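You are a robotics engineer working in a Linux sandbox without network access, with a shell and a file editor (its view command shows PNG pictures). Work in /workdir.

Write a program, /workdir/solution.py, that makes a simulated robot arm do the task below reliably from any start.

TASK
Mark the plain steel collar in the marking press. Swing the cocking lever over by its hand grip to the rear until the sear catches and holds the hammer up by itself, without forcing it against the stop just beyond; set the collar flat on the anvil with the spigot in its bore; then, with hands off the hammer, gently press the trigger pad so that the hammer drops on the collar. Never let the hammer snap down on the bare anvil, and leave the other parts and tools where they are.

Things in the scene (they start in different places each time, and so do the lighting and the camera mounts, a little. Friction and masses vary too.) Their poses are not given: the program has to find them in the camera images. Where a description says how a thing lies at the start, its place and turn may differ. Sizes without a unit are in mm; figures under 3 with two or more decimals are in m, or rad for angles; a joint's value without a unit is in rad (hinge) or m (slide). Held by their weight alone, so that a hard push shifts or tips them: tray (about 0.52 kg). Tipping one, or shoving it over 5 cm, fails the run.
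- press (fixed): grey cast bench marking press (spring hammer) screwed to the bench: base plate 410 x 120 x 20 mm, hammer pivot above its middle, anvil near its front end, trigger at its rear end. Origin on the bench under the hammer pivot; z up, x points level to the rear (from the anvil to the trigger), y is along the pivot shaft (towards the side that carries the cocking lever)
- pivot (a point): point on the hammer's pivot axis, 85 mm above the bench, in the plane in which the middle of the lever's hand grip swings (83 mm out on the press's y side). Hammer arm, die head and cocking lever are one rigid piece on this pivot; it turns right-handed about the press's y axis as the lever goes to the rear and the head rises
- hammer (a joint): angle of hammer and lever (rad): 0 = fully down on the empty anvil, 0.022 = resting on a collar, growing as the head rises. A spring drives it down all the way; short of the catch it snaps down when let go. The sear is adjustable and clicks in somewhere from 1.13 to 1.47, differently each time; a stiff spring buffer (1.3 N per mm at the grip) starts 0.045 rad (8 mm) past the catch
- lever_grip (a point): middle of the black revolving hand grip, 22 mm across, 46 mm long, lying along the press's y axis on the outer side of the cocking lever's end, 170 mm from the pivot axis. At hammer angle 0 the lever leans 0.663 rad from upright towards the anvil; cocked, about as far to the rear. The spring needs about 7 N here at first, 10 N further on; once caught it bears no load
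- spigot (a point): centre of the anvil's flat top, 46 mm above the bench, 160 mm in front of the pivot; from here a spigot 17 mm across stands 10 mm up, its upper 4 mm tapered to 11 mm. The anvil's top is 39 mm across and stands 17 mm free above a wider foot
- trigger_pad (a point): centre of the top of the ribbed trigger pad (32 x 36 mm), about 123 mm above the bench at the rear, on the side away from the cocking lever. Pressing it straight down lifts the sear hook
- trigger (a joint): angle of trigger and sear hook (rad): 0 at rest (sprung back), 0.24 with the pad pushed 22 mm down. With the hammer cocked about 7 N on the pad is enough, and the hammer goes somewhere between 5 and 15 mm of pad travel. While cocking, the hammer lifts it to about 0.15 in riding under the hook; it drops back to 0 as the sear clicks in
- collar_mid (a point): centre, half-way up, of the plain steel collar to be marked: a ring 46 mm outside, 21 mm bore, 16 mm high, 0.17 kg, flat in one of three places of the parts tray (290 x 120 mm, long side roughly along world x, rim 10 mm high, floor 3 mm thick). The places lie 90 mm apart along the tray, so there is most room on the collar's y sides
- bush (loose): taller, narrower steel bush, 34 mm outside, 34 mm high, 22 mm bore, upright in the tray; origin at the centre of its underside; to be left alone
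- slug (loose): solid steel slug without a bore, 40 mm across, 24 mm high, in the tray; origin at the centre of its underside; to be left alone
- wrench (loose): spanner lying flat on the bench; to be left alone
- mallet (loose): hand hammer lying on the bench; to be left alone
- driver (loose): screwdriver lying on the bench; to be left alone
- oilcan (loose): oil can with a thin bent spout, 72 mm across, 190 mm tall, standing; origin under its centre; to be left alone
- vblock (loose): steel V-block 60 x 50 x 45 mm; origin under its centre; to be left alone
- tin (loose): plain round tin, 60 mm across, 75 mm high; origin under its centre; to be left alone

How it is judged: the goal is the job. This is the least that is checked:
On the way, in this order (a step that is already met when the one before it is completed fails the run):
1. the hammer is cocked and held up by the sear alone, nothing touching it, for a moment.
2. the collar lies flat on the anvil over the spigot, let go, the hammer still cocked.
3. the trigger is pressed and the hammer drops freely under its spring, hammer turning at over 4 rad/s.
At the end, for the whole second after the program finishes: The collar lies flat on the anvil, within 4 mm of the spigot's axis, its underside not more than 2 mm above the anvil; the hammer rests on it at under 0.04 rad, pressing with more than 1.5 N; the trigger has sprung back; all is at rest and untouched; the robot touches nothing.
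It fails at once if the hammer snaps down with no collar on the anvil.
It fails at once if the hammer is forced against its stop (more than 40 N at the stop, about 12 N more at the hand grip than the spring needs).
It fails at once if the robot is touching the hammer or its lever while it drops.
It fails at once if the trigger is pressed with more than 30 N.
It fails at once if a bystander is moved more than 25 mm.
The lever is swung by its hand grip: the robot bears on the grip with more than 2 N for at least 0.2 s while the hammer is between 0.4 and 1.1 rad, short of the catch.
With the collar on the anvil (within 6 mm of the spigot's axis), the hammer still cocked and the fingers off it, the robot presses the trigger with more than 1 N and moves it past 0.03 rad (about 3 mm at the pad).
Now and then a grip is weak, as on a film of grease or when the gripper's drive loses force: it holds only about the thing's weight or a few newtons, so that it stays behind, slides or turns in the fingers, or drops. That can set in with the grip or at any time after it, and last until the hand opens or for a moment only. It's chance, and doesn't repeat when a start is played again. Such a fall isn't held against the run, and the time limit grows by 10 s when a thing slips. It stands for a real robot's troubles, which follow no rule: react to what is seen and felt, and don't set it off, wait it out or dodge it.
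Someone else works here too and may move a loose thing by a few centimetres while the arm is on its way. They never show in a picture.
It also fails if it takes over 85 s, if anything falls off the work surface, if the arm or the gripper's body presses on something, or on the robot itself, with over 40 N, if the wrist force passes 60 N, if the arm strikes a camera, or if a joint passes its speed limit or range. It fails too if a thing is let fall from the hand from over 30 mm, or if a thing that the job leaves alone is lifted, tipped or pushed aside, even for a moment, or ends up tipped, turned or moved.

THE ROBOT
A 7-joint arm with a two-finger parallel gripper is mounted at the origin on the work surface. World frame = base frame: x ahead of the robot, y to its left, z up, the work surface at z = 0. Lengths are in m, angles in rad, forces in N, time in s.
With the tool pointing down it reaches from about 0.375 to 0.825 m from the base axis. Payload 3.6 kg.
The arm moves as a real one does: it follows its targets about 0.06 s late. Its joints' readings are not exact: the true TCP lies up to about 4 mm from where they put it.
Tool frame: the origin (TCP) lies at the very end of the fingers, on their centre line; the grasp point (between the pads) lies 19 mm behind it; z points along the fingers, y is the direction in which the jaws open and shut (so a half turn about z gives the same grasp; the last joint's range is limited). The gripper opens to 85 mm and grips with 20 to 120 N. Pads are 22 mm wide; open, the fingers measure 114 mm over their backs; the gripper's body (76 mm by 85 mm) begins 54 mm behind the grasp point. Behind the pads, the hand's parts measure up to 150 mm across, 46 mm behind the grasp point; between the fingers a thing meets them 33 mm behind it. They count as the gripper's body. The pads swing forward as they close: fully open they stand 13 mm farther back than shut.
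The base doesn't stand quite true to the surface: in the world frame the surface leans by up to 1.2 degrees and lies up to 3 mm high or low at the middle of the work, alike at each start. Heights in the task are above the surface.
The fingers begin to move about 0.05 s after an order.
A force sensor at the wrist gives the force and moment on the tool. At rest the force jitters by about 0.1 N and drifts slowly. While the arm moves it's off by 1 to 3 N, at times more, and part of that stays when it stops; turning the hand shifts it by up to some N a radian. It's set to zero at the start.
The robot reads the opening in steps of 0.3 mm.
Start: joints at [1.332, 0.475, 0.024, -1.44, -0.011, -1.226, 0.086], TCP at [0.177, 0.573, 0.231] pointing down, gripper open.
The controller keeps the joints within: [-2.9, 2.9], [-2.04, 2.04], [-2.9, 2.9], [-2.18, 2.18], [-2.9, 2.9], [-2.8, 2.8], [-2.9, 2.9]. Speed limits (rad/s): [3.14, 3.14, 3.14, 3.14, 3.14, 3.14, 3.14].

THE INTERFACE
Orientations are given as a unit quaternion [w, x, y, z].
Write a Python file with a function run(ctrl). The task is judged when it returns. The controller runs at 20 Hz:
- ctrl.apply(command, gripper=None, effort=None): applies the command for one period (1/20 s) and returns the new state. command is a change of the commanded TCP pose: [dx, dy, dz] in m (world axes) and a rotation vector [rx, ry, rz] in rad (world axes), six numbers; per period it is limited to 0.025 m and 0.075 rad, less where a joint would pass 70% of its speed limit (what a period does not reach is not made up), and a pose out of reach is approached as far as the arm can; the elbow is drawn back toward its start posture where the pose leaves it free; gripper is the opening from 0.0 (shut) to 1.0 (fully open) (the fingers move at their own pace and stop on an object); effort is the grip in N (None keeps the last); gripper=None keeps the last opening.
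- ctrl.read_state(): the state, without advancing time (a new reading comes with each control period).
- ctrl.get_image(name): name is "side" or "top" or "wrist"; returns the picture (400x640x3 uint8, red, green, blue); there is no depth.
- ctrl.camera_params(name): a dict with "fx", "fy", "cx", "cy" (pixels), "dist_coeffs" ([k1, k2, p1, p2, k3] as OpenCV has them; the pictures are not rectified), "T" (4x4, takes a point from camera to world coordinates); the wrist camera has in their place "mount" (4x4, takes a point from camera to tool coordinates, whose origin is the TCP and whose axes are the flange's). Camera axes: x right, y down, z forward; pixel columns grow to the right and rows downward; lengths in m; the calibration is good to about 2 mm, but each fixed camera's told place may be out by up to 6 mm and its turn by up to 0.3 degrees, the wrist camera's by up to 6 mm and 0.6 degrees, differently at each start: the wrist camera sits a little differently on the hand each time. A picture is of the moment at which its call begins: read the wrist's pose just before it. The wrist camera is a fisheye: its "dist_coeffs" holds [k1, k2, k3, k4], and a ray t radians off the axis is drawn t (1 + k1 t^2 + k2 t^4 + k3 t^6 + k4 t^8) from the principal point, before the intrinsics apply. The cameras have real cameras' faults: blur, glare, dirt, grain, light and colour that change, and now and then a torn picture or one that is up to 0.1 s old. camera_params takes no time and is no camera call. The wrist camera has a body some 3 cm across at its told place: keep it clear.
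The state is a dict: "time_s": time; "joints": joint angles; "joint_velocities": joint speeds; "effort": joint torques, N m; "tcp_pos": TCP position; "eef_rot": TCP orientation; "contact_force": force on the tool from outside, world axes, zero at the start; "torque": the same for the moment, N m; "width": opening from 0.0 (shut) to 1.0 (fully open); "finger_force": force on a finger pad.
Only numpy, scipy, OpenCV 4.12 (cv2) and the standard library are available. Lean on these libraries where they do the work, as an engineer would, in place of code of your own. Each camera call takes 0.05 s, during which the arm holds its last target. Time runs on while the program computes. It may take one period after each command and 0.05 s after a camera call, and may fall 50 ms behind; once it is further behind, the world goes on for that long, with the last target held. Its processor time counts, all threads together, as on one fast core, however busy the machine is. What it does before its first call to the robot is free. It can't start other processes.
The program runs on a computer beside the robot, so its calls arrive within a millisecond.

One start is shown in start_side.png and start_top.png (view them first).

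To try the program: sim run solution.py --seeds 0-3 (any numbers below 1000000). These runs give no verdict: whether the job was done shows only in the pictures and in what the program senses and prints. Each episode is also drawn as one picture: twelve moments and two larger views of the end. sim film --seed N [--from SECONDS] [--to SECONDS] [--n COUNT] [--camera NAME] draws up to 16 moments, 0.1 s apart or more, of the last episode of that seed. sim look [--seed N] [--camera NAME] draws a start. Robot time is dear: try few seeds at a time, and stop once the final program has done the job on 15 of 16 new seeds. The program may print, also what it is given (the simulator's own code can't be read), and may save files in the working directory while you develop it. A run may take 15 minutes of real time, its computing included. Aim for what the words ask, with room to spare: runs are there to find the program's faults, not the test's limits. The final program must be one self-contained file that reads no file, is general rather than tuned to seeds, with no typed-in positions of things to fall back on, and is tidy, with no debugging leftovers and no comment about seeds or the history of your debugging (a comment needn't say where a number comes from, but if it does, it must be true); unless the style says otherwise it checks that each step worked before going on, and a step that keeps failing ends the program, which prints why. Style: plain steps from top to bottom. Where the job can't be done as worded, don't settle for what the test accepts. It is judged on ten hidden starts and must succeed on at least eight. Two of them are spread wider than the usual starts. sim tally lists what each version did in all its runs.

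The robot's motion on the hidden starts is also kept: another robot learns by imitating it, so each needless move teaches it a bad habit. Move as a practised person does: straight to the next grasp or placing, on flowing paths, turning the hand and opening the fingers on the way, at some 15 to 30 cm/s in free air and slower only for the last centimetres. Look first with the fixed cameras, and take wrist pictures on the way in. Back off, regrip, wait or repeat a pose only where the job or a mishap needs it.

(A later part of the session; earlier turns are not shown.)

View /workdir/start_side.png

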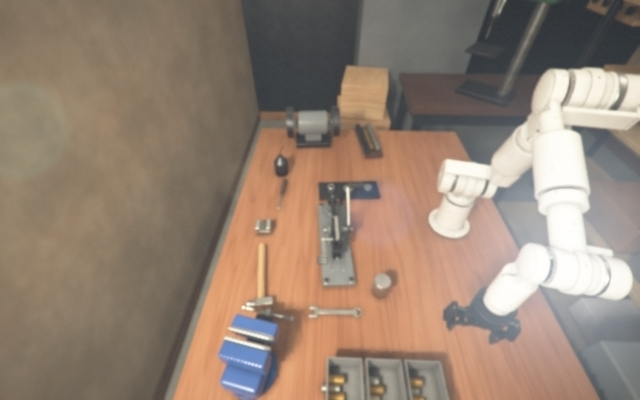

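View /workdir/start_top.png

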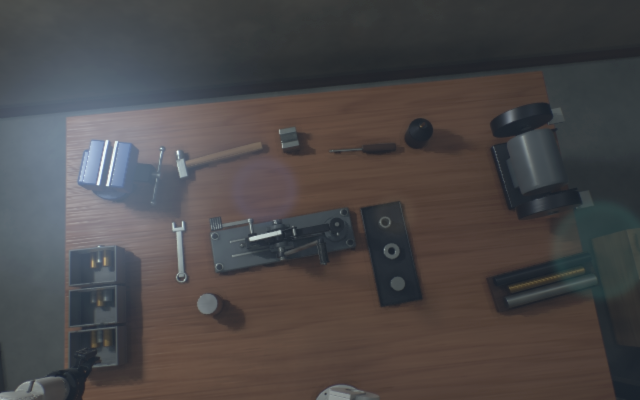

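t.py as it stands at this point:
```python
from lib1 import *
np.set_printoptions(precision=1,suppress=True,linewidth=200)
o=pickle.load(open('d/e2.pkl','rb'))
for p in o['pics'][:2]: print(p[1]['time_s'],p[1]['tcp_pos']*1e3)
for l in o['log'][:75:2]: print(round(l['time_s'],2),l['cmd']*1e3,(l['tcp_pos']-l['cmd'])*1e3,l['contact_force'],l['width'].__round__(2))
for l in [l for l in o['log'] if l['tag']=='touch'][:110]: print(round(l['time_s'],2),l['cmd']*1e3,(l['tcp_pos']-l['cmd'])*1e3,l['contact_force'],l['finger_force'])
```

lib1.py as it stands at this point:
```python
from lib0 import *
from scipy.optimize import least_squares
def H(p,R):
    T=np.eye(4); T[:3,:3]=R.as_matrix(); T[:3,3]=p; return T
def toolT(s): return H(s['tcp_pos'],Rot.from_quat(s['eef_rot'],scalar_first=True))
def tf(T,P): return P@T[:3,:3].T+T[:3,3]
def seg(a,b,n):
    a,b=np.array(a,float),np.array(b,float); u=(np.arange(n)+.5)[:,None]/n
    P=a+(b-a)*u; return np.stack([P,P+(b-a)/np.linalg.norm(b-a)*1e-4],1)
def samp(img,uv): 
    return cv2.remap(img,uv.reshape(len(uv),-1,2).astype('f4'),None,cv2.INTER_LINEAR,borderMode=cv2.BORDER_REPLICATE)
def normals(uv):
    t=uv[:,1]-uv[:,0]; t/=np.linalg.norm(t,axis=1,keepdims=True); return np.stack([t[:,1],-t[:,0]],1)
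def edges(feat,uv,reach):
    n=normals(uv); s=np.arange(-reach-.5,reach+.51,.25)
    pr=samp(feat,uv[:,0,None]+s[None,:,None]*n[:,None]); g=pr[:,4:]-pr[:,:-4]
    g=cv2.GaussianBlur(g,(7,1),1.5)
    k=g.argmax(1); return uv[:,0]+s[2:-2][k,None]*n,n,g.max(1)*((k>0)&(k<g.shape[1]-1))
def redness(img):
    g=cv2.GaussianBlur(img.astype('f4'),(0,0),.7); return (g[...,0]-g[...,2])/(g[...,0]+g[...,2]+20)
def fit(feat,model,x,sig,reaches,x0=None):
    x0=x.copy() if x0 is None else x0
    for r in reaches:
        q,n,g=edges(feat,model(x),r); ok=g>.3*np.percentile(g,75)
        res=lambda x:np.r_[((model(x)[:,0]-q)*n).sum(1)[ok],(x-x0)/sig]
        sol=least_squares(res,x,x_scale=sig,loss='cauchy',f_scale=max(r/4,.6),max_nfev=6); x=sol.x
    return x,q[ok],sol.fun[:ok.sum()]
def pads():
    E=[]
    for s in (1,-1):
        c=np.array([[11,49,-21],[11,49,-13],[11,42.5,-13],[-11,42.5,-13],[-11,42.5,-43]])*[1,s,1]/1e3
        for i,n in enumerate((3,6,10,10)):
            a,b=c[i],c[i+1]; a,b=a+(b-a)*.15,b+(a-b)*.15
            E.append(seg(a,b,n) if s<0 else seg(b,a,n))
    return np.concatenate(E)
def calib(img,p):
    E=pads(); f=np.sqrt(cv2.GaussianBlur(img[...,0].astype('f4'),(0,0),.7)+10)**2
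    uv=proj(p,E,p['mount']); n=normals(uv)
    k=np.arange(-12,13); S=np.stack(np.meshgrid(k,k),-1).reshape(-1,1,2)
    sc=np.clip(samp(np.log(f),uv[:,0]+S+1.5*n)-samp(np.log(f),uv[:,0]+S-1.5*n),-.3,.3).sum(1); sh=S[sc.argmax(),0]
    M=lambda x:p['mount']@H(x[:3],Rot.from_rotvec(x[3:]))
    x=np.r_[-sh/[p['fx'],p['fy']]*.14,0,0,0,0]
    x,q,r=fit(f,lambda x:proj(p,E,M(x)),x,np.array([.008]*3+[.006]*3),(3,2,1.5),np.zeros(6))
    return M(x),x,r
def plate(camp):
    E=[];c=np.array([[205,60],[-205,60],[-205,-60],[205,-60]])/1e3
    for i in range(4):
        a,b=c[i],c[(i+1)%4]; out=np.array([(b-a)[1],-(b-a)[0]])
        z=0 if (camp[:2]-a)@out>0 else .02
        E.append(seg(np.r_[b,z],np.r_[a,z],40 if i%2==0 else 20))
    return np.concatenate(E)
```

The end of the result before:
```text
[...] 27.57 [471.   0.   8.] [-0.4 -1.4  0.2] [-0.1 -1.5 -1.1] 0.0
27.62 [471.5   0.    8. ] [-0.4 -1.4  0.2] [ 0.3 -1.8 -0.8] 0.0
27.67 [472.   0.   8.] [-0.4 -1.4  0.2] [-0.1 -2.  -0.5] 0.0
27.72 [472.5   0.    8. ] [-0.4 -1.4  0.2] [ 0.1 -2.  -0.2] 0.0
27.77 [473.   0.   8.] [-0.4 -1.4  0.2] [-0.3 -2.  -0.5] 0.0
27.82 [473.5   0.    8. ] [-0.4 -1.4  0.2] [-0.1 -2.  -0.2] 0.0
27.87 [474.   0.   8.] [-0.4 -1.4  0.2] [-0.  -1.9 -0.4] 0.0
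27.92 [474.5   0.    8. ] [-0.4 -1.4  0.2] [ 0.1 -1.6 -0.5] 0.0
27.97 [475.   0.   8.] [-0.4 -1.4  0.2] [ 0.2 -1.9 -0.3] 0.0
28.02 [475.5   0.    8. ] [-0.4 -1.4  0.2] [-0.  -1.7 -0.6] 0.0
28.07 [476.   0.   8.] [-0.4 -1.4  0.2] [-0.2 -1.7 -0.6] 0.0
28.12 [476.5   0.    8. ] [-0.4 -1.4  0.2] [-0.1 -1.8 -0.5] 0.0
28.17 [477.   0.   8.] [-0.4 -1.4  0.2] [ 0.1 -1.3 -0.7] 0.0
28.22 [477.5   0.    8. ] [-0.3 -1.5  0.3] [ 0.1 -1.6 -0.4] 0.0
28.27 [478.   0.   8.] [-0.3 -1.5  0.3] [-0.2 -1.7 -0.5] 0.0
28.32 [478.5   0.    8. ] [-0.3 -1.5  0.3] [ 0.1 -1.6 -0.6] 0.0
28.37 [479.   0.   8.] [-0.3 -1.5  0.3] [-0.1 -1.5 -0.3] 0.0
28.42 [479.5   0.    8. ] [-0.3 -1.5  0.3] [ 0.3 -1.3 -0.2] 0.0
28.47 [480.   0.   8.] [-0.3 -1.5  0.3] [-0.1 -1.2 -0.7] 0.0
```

```bash
cd /workdir; python3 - <<'E'
s=open('lib1.py').read()
s=s.replace("k=g.argmax(1); return uv[:,0]+s[2:-2][k,None]*n,n,g.max(1)*((k>0)&(k<g.shape[1]-1))","""k=g.argmax(1); kk=k.clip(1,g.shape[1]-2); i=np.arange(len(g)); a,b,c=g[i,kk-1],g[i,kk],g[i,kk+1]
    d=s[2:-2][kk]+.125*np.clip((a-c)/(a-2*b+c-1e-9),-1,1)
    return uv[:,0]+d[:,None]*n,n,b*(k==kk)""")
s=s.replace("np.array([.008]*3+[.006]*3)","np.array([.008]*3+[.0003]*3)")
open('lib1.py','w').write(s)
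E
cat lib0.py > probe3.py; tail -n +2 lib1.py >> probe3.py; cat >> probe3.py <<'E'
def run(c):
    a=Arm(c); a.pic('top'); a.pic(); p=c.camera_params('wrist')
    M,_,_=calib(a.pics[1][2],p)
    _,x,y,yaw=find_rect(a.pics[0][2],c.camera_params('top'),.41,.12,.02,np.pi/2)
    _,tx,ty,tyaw=find_rect(a.pics[0][2],c.camera_params('top'),.29,.12,.01,0)
    a.s=c.read_state(); a.p+=[.0039,.0007,.0013]
    bz=lambda x,y:.00463-.00974*x-.00791*y
    tilt=Rot.from_rotvec([-.0079,.0097,0])
    PT=lambda z:H([z[0],z[1],bz(z[0],z[1])+z[3]],tilt*Rot.from_euler('z',z[2]))
    z=np.array([x,y,yaw,0]); 
    def pose(th,out=0):
        an=th-.663; T=PT(z); Rp=Rot.from_matrix(T[:3,:3]); R=Rp*Rot.from_euler('y',an/2)*down(-np.pi/2)
        g=tf(T,np.array([.17*np.sin(an),.083,.085+.17*np.cos(an)]))
        return g+R.apply([0,0,.021-out]),R
    a.move(np.array([.4,.35,.31]),down(.5),g=.65); a.move(*pose(0,.07)); a.wait(10); a.pic()
    T=toolT(a.pics[-1][1])@M; E=plate(tf(np.linalg.inv(PT(z)),T[:3,3]))
    z,q,r=fit(redness(a.pics[-1][2]),lambda z:proj(p,tf(PT(z),E),T),z,np.array([.03,.03,.1,.01]),(8,4,2,2)); print(z); z[3]=0
    a.extra=(z,M,PT(z))
    a.move(*pose(0,.06));a.move(*pose(0),v=.08); a.wait(5); a.pic(); a.wait(6,32/85,40)
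    th=0; a.tag='swing'; hist=[]
    while th<1.6:
        th+=.02 if .1<th<1 else .005
        a.step(*pose(th)); f=-a.s['contact_force']@a.R.apply([0,-1,0]); hist.append(abs(f))
        if th>1.1 and abs(f)>np.median(hist[-25:])+4: break
    a.tag='back'; a.wait(5)
    for i in range(22): th-=.005; a.step(*pose(th))
    a.wait(5); a.pic(); print('left',a.s['finger_force'],th)
    if a.s['finger_force']<1:
        a.tag='' ; a.wait(5,.6); a.move(*pose(th,.08)); Rp=Rot.from_euler('z',z[2]); R=down(z[2]-np.pi/2)
        for q in [(-.1,.1,.31),(-.2,.04,.28),(-.24,0,.16),(-.22,0,.11),(-.19,0,.10)]:
            a.move(tf(PT(z),np.array(q)),R); a.wait(8); a.pic()
        a.pic('side');a.pic('top')
        for h in (.13,.08):
            a.move(np.array([tx,ty,h]),down(tyaw),g=.8); a.wait(8); a.pic()
    a.save('e3')
E
sim run probe3.py --seeds 3; cat > t.py <<'E'
from lib1 import *
np.set_printoptions(precision=1,suppress=True,linewidth=200)
o=pickle.load(open('d/e3.pkl','rb')); Ti=np.linalg.inv(o['extra'][2])
for l in [l for l in o['log'] if l['tag']]:
    T=Ti@toolT(l); g=tf(T,np.array([0,0,-.021])); print(round(l['time_s'],2),l['tag'],round(np.arctan2(g[0],g[2]-.085)+.663,3),(l['tcp_pos']-l['cmd'])*1e3,l['contact_force']@toolT(l)[:3,:3],round(l['finger_force'],2),round(l['width']*85,1))
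W=[p[2][:,:,::-1] for p in o['pics'][2:]]; W+=[W[0]*0]*3
cv2.imwrite('a.png',np.vstack([np.hstack(W[i:i+3]) for i in range(0,12,3)]))
E
python3 t.py
```

View /workdir/a.png

```text
seed 3: ran (16.42 s, 0.17 s of it while the program computed)
  peaks (forces smoothed over 0.04 s; joint_speed as a share of its limit): {'wrist_N': 14.71, 'joint_speed': 0.2}
  printed:
    [ 0.55098739  0.13728033  1.61631992 -0.00789612]
    left 2.7492155134677887 1.2199999999999958
seed 3 drawn, picture: /workdir/pics/film_11_3.png
1 run
6.97 swing -0.002 [-0.  -0.6 -1.1] [-0.1  1.7  0.2] 0.0 32.0
7.02 swing 0.001 [ 0. -1. -1.] [ 0.1  1.7 -0.2] 0.0 32.0
7.07 swing 0.005 [ 0.1 -1.5 -0.8] [ 0.   2.  -0.4] 0.0 32.0
7.12 swing 0.01 [ 0.1 -1.6 -0.6] [0.3 1.8 0.4] 0.0 32.0
7.17 swing 0.016 [ 0.1 -1.6 -0.5] [-0.1  1.9  0.3] 0.0 32.0
7.22 swing 0.021 [ 0.1 -1.5 -0.4] [0.2 1.8 0.5] 0.0 32.0
7.27 swing 0.027 [ 0.1 -1.3 -0.3] [-0.1  1.9  0.3] 0.0 32.0
7.32 swing 0.03 [ 0.1 -1.9 -0.4] [-0.4  2.4  0.4] 0.33 32.0
7.37 swing 0.031 [ 0.  -2.7 -0.5] [0.3 3.9 0.3] 1.32 32.0
7.42 swing 0.032 [ 0.1 -3.5 -0.5] [0.5 4.7 0.7] 1.55 32.0
7.47 swing 0.033 [ 0.2 -4.4 -0.4] [1.2 4.2 0.3] 1.32 32.0
7.52 swing 0.035 [ 0.2 -5.  -0.4] [1.4 9.8 0.8] 4.04 32.0
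7.57 swing 0.036 [ 0.2 -5.8 -0.6] [ 1.5 11.7  0.5] 4.8 32.0
7.62 swing 0.039 [ 0.3 -6.2 -0.6] [ 1.3 11.4  0.3] 4.79 32.0
7.67 swing 0.044 [ 0.3 -6.2 -0.6] [ 1.2 11.3 -0.2] 4.77 32.0
7.72 swing 0.048 [ 0.3 -6.3 -0.6] [ 1.2 11.5  0.1] 4.78 32.0
7.77 swing 0.053 [ 0.3 -6.3 -0.6] [ 1.1 11.5  0.2] 4.8 32.0
7.82 swing 0.058 [ 0.3 -6.4 -0.6] [ 1.1 11.6 -0.2] 4.81 32.0
7.87 swing 0.063 [ 0.3 -6.4 -0.6] [ 1.1 11.7 -0.2] 4.82 32.0
7.92 swing 0.067 [ 0.3 -6.4 -0.5] [ 1.  11.5 -0.1] 4.82 32.0
7.97 swing 0.072 [ 0.4 -8.6 -1.8] [ 1.7 12.7  0.5] 5.03 32.0
8.02 swing 0.085 [ 0.4 -9.7 -2.1] [ 1.5 12.9 -0.8] 5.19 32.0
8.07 swing 0.107 [ 0.3 -9.3 -2. ] [ 2.8 11.6 -0.1] 4.96 32.0
8.12 swing 0.128 [ 0.3 -9.  -2. ] [ 3.5 12.  -0.6] 4.96 32.0
8.17 swing 0.148 [ 0.2 -9.  -2. ] [ 4.2 12.1  0.1] 5.0 32.0
8.22 swing 0.167 [ 0.2 -9.  -2.1] [ 4.6 11.7  0.4] 5.02 32.0
8.27 swing 0.186 [ 0.2 -9.1 -2.2] [ 6.2 11.3 -0.5] 5.03 32.0
8.32 swing 0.205 [ 0.1 -9.2 -2.3] [ 7.8 12.1 -0.3] 5.05 32.0
8.37 swing 0.225 [ 0.1 -9.3 -2.3] [ 7.3 12.  -0.5] 5.06 32.0
8.42 swing 0.244 [ 0.1 -9.3 -2.2] [ 6.7 12.4  0.3] 5.07 32.0
8.47 swing 0.264 [ 0.1 -9.4 -2.2] [ 6.5 11.9 -0.1] 5.09 32.0
8.52 swing 0.283 [ 0.2 -9.5 -2.2] [ 6.3 12.  -0.1] 5.11 32.0
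8.57 swing 0.303 [ 0.1 -9.5 -2.3] [ 5.9 11.7  0.5] 5.12 32.0
8.62 swing 0.322 [ 0.1 -9.6 -2.2] [ 4.9 12.   0. ] 5.13 32.0
8.67 swing 0.342 [ 0.1 -9.7 -2.1] [ 4.8 11.7 -0.2] 5.14 32.0
8.72 swing 0.362 [ 0.1 -9.7 -2. ] [ 4.7 12.1  0.7] 5.15 32.0
8.77 swing 0.381 [ 0.1 -9.8 -2. ] [ 4.5 11.6  0.4] 5.16 32.0
8.82 swing 0.401 [ 0.1 -9.8 -1.9] [ 4.7 12.   0.5] 5.16 32.0
8.87 swing 0.421 [ 0.1 -9.9 -1.8] [ 4.  12.3  0.6] 5.17 32.0
8.92 swing 0.441 [ 0.1 -9.9 -1.5] [ 4.8 12.4  0.6] 5.16 32.0
8.97 swing 0.461 [  0.1 -10.   -1.2] [ 5.5 12.2  1.1] 5.16 32.0
9.02 swing 0.481 [  0.1 -10.   -0.7] [ 4.9 11.9  0.9] 5.17 32.0
9.07 swing 0.501 [  0.1 -10.1  -0.1] [ 5.  11.4  0.6] 5.18 32.0
9.12 swing 0.521 [  0.1 -10.1   0.7] [ 5.  12.3  0.7] 5.17 32.0
9.17 swing 0.541 [  0.1 -10.2   1.2] [ 4.6 11.8 -0.2] 5.19 32.0
9.22 swing 0.561 [  0.1 -10.2   1.4] [ 3.9 11.7 -0. ] 5.21 32.0
9.27 swing 0.58 [  0.1 -10.2   1.6] [ 3.4 11.9  0.5] 5.21 32.0
9.32 swing 0.6 [  0.1 -10.3   1.7] [ 3.4 12.8  0.3] 5.22 32.0
9.37 swing 0.619 [  0.1 -10.3   1.8] [ 3.2 12.   0.3] 5.22 32.0
9.42 swing 0.639 [  0.1 -10.4   1.9] [ 2.9 11.7 -0. ] 5.22 32.0
9.47 swing 0.658 [  0.1 -10.4   2. ] [ 3.7 12.6 -0.2] 5.22 32.0
9.52 swing 0.678 [  0.  -10.5   2.1] [ 4.1 12.5 -0.1] 5.22 32.0
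9.57 swing 0.697 [  0.  -10.6   2.3] [ 4.5 12.8 -0.3] 5.22 32.0
9.62 swing 0.716 [ -0.  -10.7   2.4] [ 4.1 12.3 -0. ] 5.23 32.0
9.67 swing 0.736 [ -0.  -10.7   2.5] [ 4.6 12.5 -0.1] 5.23 32.0
9.72 swing 0.755 [ -0.  -10.8   2.6] [ 4.7 12.4  0.4] 5.23 32.0
9.77 swing 0.774 [ -0.1 -10.9   2.8] [ 5.  11.7 -0.1] 5.23 32.0
9.82 swing 0.794 [ -0.1 -11.    2.9] [ 5.2 11.9  0.2] 5.23 32.0
9.87 swing 0.813 [ -0.1 -11.    3. ] [ 5.1 11.9  0.1] 5.22 32.0
9.92 swing 0.832 [ -0.1 -11.1   3.2] [ 5.3 11.9  0.1] 5.22 32.0
9.97 swing 0.852 [ -0.1 -11.2   3.3] [ 4.9 12.7  1.1] 5.23 32.0
10.02 swing 0.871 [ -0.1 -11.2   3.4] [ 4.6 11.4  0.8] 5.23 32.0
10.07 swing 0.891 [ -0.1 -11.2   3.5] [ 4.8 11.6  0.7] 5.7 32.0
10.12 swing 0.91 [ -0.2 -11.4   3.6] [ 4.1 12.9  0.4] 5.78 32.0
10.17 swing 0.93 [ -0.2 -11.3   3.7] [ 4.2 12.6  0.5] 5.75 32.0
10.22 swing 0.951 [-0.3 -8.9  2.8] [ 5.  11.6  0.9] 5.5 32.0
10.27 swing 0.962 [-0.4 -7.9  2.6] [ 5.3 13.2  0.8] 5.65 32.0
10.32 swing 0.967 [-0.4 -7.8  2.7] [ 4.8 13.3  0.8] 5.71 32.0
10.37 swing 0.972 [-0.4 -7.8  2.8] [ 4.1 12.7  0.8] 5.72 32.0
10.42 swing 0.976 [-0.4 -7.9  2.8] [ 4.1 13.   0.9] 5.74 32.0
10.47 swing 0.981 [-0.4 -8.   2.9] [ 4.1 13.   0.6] 5.75 32.0
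10.52 swing 0.986 [-0.4 -8.1  2.9] [ 4.2 12.9  0.2] 5.75 32.0
10.57 swing 0.99 [-0.4 -8.1  2.9] [ 4.4 12.8  0.5] 5.76 32.0
10.62 swing 0.995 [-0.4 -8.1  2.9] [ 4.3 13.4  0.9] 5.77 32.0
10.67 swing 1.0 [-0.4 -8.1  2.9] [ 4.4 13.2  0.8] 5.78 32.0
10.72 swing 1.005 [-0.4 -8.1  2.9] [ 4.7 13.1  0.9] 5.8 32.0
10.77 swing 1.01 [-0.4 -8.2  2.9] [ 4.2 13.1  0.8] 5.81 32.0
10.82 swing 1.015 [-0.4 -8.2  3. ] [ 4.2 13.   0.2] 5.82 32.0
10.87 swing 1.02 [-0.4 -8.2  3. ] [ 4.2 13.2  0.5] 5.83 32.0
10.92 swing 1.025 [-0.4 -8.2  3. ] [ 3.9 13.5  0.3] 5.84 32.0
10.97 swing 1.03 [-0.4 -8.2  3. ] [ 4.1 13.1  0.5] 5.85 32.0
11.02 swing 1.035 [-0.4 -8.2  3. ] [ 4.3 13.3  0.5] 5.81 32.0
11.07 swing 1.04 [-0.4 -8.2  3. ] [ 4.1 12.8  0.7] 5.74 32.0
11.12 swing 1.045 [-0.4 -8.1  3. ] [ 4.3 12.7  0.7] 5.67 32.0
11.17 swing 1.05 [-0.4 -8.1  3. ] [ 3.9 12.6  0.7] 5.62 32.0
11.22 swing 1.056 [-0.4 -8.   3. ] [ 3.8 12.9  0.2] 5.58 32.0
11.27 swing 1.061 [-0.4 -8.   3. ] [ 3.6 12.5  1. ] 5.55 32.0
11.32 swing 1.066 [-0.4 -7.9  3.1] [ 3.5 12.5  0.9] 5.52 32.0
11.37 swing 1.071 [-0.4 -7.9  3.1] [ 4.  12.3  0.1] 5.48 32.0
11.42 swing 1.076 [-0.4 -7.9  3.1] [ 3.9 12.4  0.5] 5.45 32.0
11.47 swing 1.081 [-0.4 -7.9  3.1] [ 3.4 12.1  0.8] 5.42 32.0
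11.52 swing 1.087 [-0.4 -7.8  3.1] [ 3.7 12.   0.7] 5.4 32.0
11.57 swing 1.092 [-0.4 -7.8  3.1] [ 3.3 11.9  0.3] 5.38 32.0
11.62 swing 1.097 [-0.4 -7.8  3.1] [ 3.8 12.2  0.5] 5.37 32.0
11.67 swing 1.102 [-0.4 -7.8  3.1] [ 3.7 12.3  0.8] 5.37 32.0
11.72 swing 1.107 [-0.4 -7.8  3.1] [ 3.3 11.9  0.6] 5.37 32.0
11.77 swing 1.112 [-0.4 -7.8  3.1] [ 3.4 12.5  0.7] 5.37 32.0
11.82 swing 1.117 [-0.5 -7.8  3.2] [ 3.3 12.2  1.1] 5.37 32.0
11.87 swing 1.122 [-0.5 -7.8  3.2] [ 4.  11.9  0.9] 5.34 32.0
11.92 swing 1.127 [-0.5 -7.8  3.2] [ 3.9 11.9  0.5] 5.32 32.0
11.97 swing 1.132 [-0.5 -7.7  3.2] [ 3.6 11.8  0.7] 5.29 32.0
12.02 swing 1.137 [-0.5 -7.7  3.2] [ 3.4 12.   0.7] 5.26 32.0
12.07 swing 1.142 [-0.5 -7.7  3.2] [ 3.2 12.2  0.8] 5.23 32.0
12.12 swing 1.147 [-0.5 -7.6  3.2] [ 3.5 11.8  0.2] 5.2 32.0
12.17 swing 1.153 [-0.5 -7.6  3.2] [ 3.4 11.8  0.6] 5.17 32.0
12.22 swing 1.158 [-0.5 -7.6  3.2] [ 2.8 11.9  0.3] 5.13 32.0
12.27 swing 1.163 [-0.5 -7.5  3.2] [ 3.2 11.7  0.2] 5.09 32.0
12.32 swing 1.168 [-0.5 -7.5  3.2] [ 3.  11.5  0.6] 5.05 32.0
12.37 swing 1.173 [-0.5 -7.5  3.3] [ 2.9 11.6  0.6] 5.01 32.0
12.42 swing 1.179 [-0.5 -7.4  3.3] [ 3.3 11.4  0.6] 4.96 32.0
12.47 swing 1.184 [-0.5 -7.4  3.3] [ 2.9 11.3  0.9] 4.91 32.0
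12.52 swing 1.189 [-0.5 -7.3  3.3] [ 3.  11.2  0.6] 4.84 32.0
12.57 swing 1.194 [-0.5 -7.2  3.3] [ 3.4 10.8  0.5] 4.74 32.0
12.62 swing 1.2 [-0.5 -7.1  3.3] [ 3.4 10.6  0.8] 4.58 32.0
12.67 swing 1.206 [-0.5 -6.9  3.2] [3.1 9.9 0.7] 4.19 32.0
12.72 swing 1.211 [-0.5 -7.   3.3] [ 3.  11.2  0.3] 5.08 32.0
12.77 swing 1.213 [-0.5 -7.4  3.4] [ 2.7 12.1  0.5] 5.16 32.0
12.82 swing 1.218 [-0.5 -7.5  3.4] [ 2.5 11.7  0.5] 5.12 32.0
12.87 swing 1.223 [-0.5 -7.5  3.4] [ 2.6 11.5  0.6] 5.11 32.0
12.92 swing 1.228 [-0.5 -7.5  3.4] [ 3.4 11.4  0.7] 5.11 32.0
12.97 swing 1.233 [-0.5 -7.5  3.4] [ 3.3 11.6  0.8] 5.11 32.0
13.02 swing 1.238 [-0.5 -7.5  3.4] [ 2.9 11.5  0.5] 5.11 32.0
13.07 swing 1.243 [-0.5 -7.5  3.4] [ 2.6 11.5  0.6] 5.11 32.0
13.12 swing 1.248 [-0.5 -7.5  3.5] [ 2.3 11.8  0.6] 5.11 32.0
13.17 swing 1.253 [-0.5 -7.5  3.5] [ 2.4 11.5  0.5] 5.11 32.0
13.22 swing 1.258 [-0.5 -7.6  3.5] [ 2.3 12.5  0.5] 5.56 32.0
13.27 swing 1.26 [-0.5 -8.   3.6] [ 1.8 13.8  0.9] 6.11 32.0
13.32 swing 1.263 [-0.5 -8.4  3.7] [ 1.7 14.6  0.3] 6.37 32.0
13.37 swing 1.267 [-0.5 -8.7  3.7] [ 2.2 14.9  0.3] 6.63 32.0
13.42 swing 1.27 [-0.4 -8.9  3.8] [ 1.7 15.4  0.4] 6.91 32.0
13.47 swing 1.274 [-0.4 -9.2  3.8] [ 1.9 15.8  0.3] 7.19 32.0
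13.52 back 1.278 [-0.5 -8.8  3.4] [ 2.  15.9  0.8] 7.41 32.0
13.57 back 1.279 [-0.5 -8.7  3.2] [ 1.6 15.8  0.6] 7.43 32.0
13.62 back 1.277 [-0.4 -8.9  3.3] [ 1.3 16.   0.8] 7.34 32.0
13.67 back 1.277 [-0.4 -9.   3.4] [ 1.1 15.7  0.4] 7.29 32.0
13.72 back 1.276 [-0.4 -9.1  3.4] [ 0.7 15.8  0.6] 7.26 32.0
13.77 back 1.276 [-0.4 -8.6  2.9] [-0.  15.6  0.2] 7.13 32.0
13.82 back 1.275 [-0.5 -8.2  2.4] [ 0.3 15.7  0.3] 7.08 32.0
13.87 back 1.274 [-0.6 -7.7  1.9] [ 1.3 15.4  0.3] 6.99 32.0
13.92 back 1.273 [-0.6 -7.2  1.4] [ 0.9 14.9  0.8] 6.95 32.0
13.97 back 1.271 [-0.6 -6.7  1.2] [-0.2 14.8  0.9] 6.81 32.0
14.02 back 1.269 [-0.6 -6.2  1.3] [-1.2 14.4  0.5] 6.65 32.0
14.07 back 1.266 [-0.6 -5.7  1.3] [-2.8 14.1  0.6] 6.47 32.0
14.12 back 1.262 [-0.6 -5.3  1.3] [-2.3 13.4  0.7] 6.22 32.0
14.17 back 1.259 [-0.6 -4.9  1.3] [-1.9 12.4  0.7] 5.7 32.0
14.22 back 1.257 [-0.7 -4.5  1.2] [-1.4 11.8  0.7] 5.3 32.0
14.27 back 1.253 [-0.7 -4.1  1.1] [-1.6 11.1  1. ] 5.05 32.0
14.32 back 1.249 [-0.7 -4.   1.1] [-1.2 11.3  0.8] 5.05 32.0
14.37 back 1.244 [-0.7 -4.   1.1] [-0.9 11.6  0.8] 5.07 32.0
14.42 back 1.239 [-0.7 -4.   1.1] [-1.  11.6  0.8] 5.07 32.0
14.47 back 1.234 [-0.7 -4.   1.1] [-1.1 11.2  0.5] 5.07 32.0
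14.52 back 1.229 [-0.7 -4.   1.1] [-1.4 11.   0.6] 5.07 32.0
14.57 back 1.224 [-0.7 -4.   1.1] [-1.2 11.6  0.9] 5.07 32.0
14.62 back 1.219 [-0.7 -4.   1.1] [-1.1 11.6  1. ] 5.07 32.0
14.67 back 1.214 [-0.7 -4.   1.1] [-0.9 11.2  0.9] 5.07 32.0
14.72 back 1.209 [-0.7 -4.   1.1] [-1.5 11.2  0.6] 5.07 32.0
14.77 back 1.206 [-0.7 -3.6  1. ] [-1.2  9.1  1. ] 3.99 32.0
14.82 back 1.205 [-0.7 -2.9  0.8] [-0.7  8.3  0.8] 3.42 32.0
14.87 back 1.204 [-0.7 -2.8  1.1] [-0.2  7.4  0.7] 2.88 32.0
14.92 back 1.204 [-0.7 -2.7  1.2] [-0.1  7.4  0.9] 3.0 32.0
14.97 back 1.204 [-0.7 -2.8  1.2] [-0.1  7.   0.7] 2.9 32.0
15.02 back 1.204 [-0.7 -2.8  1.2] [-0.1  7.   0.8] 2.84 32.0
15.07 back 1.204 [-0.7 -2.8  1.2] [0.1 6.9 0.8] 2.75 32.0
Traceback (most recent call last):
  File "/workdir/t.py", line 7, in <module>
    cv2.imwrite('a.png',np.vstack([np.hstack(W[i:i+3]) for i in range(0,12,3)]))
                                   ~~~~~~~~~^^^^^^^^^^
ValueError: need at least one array to concatenate
```

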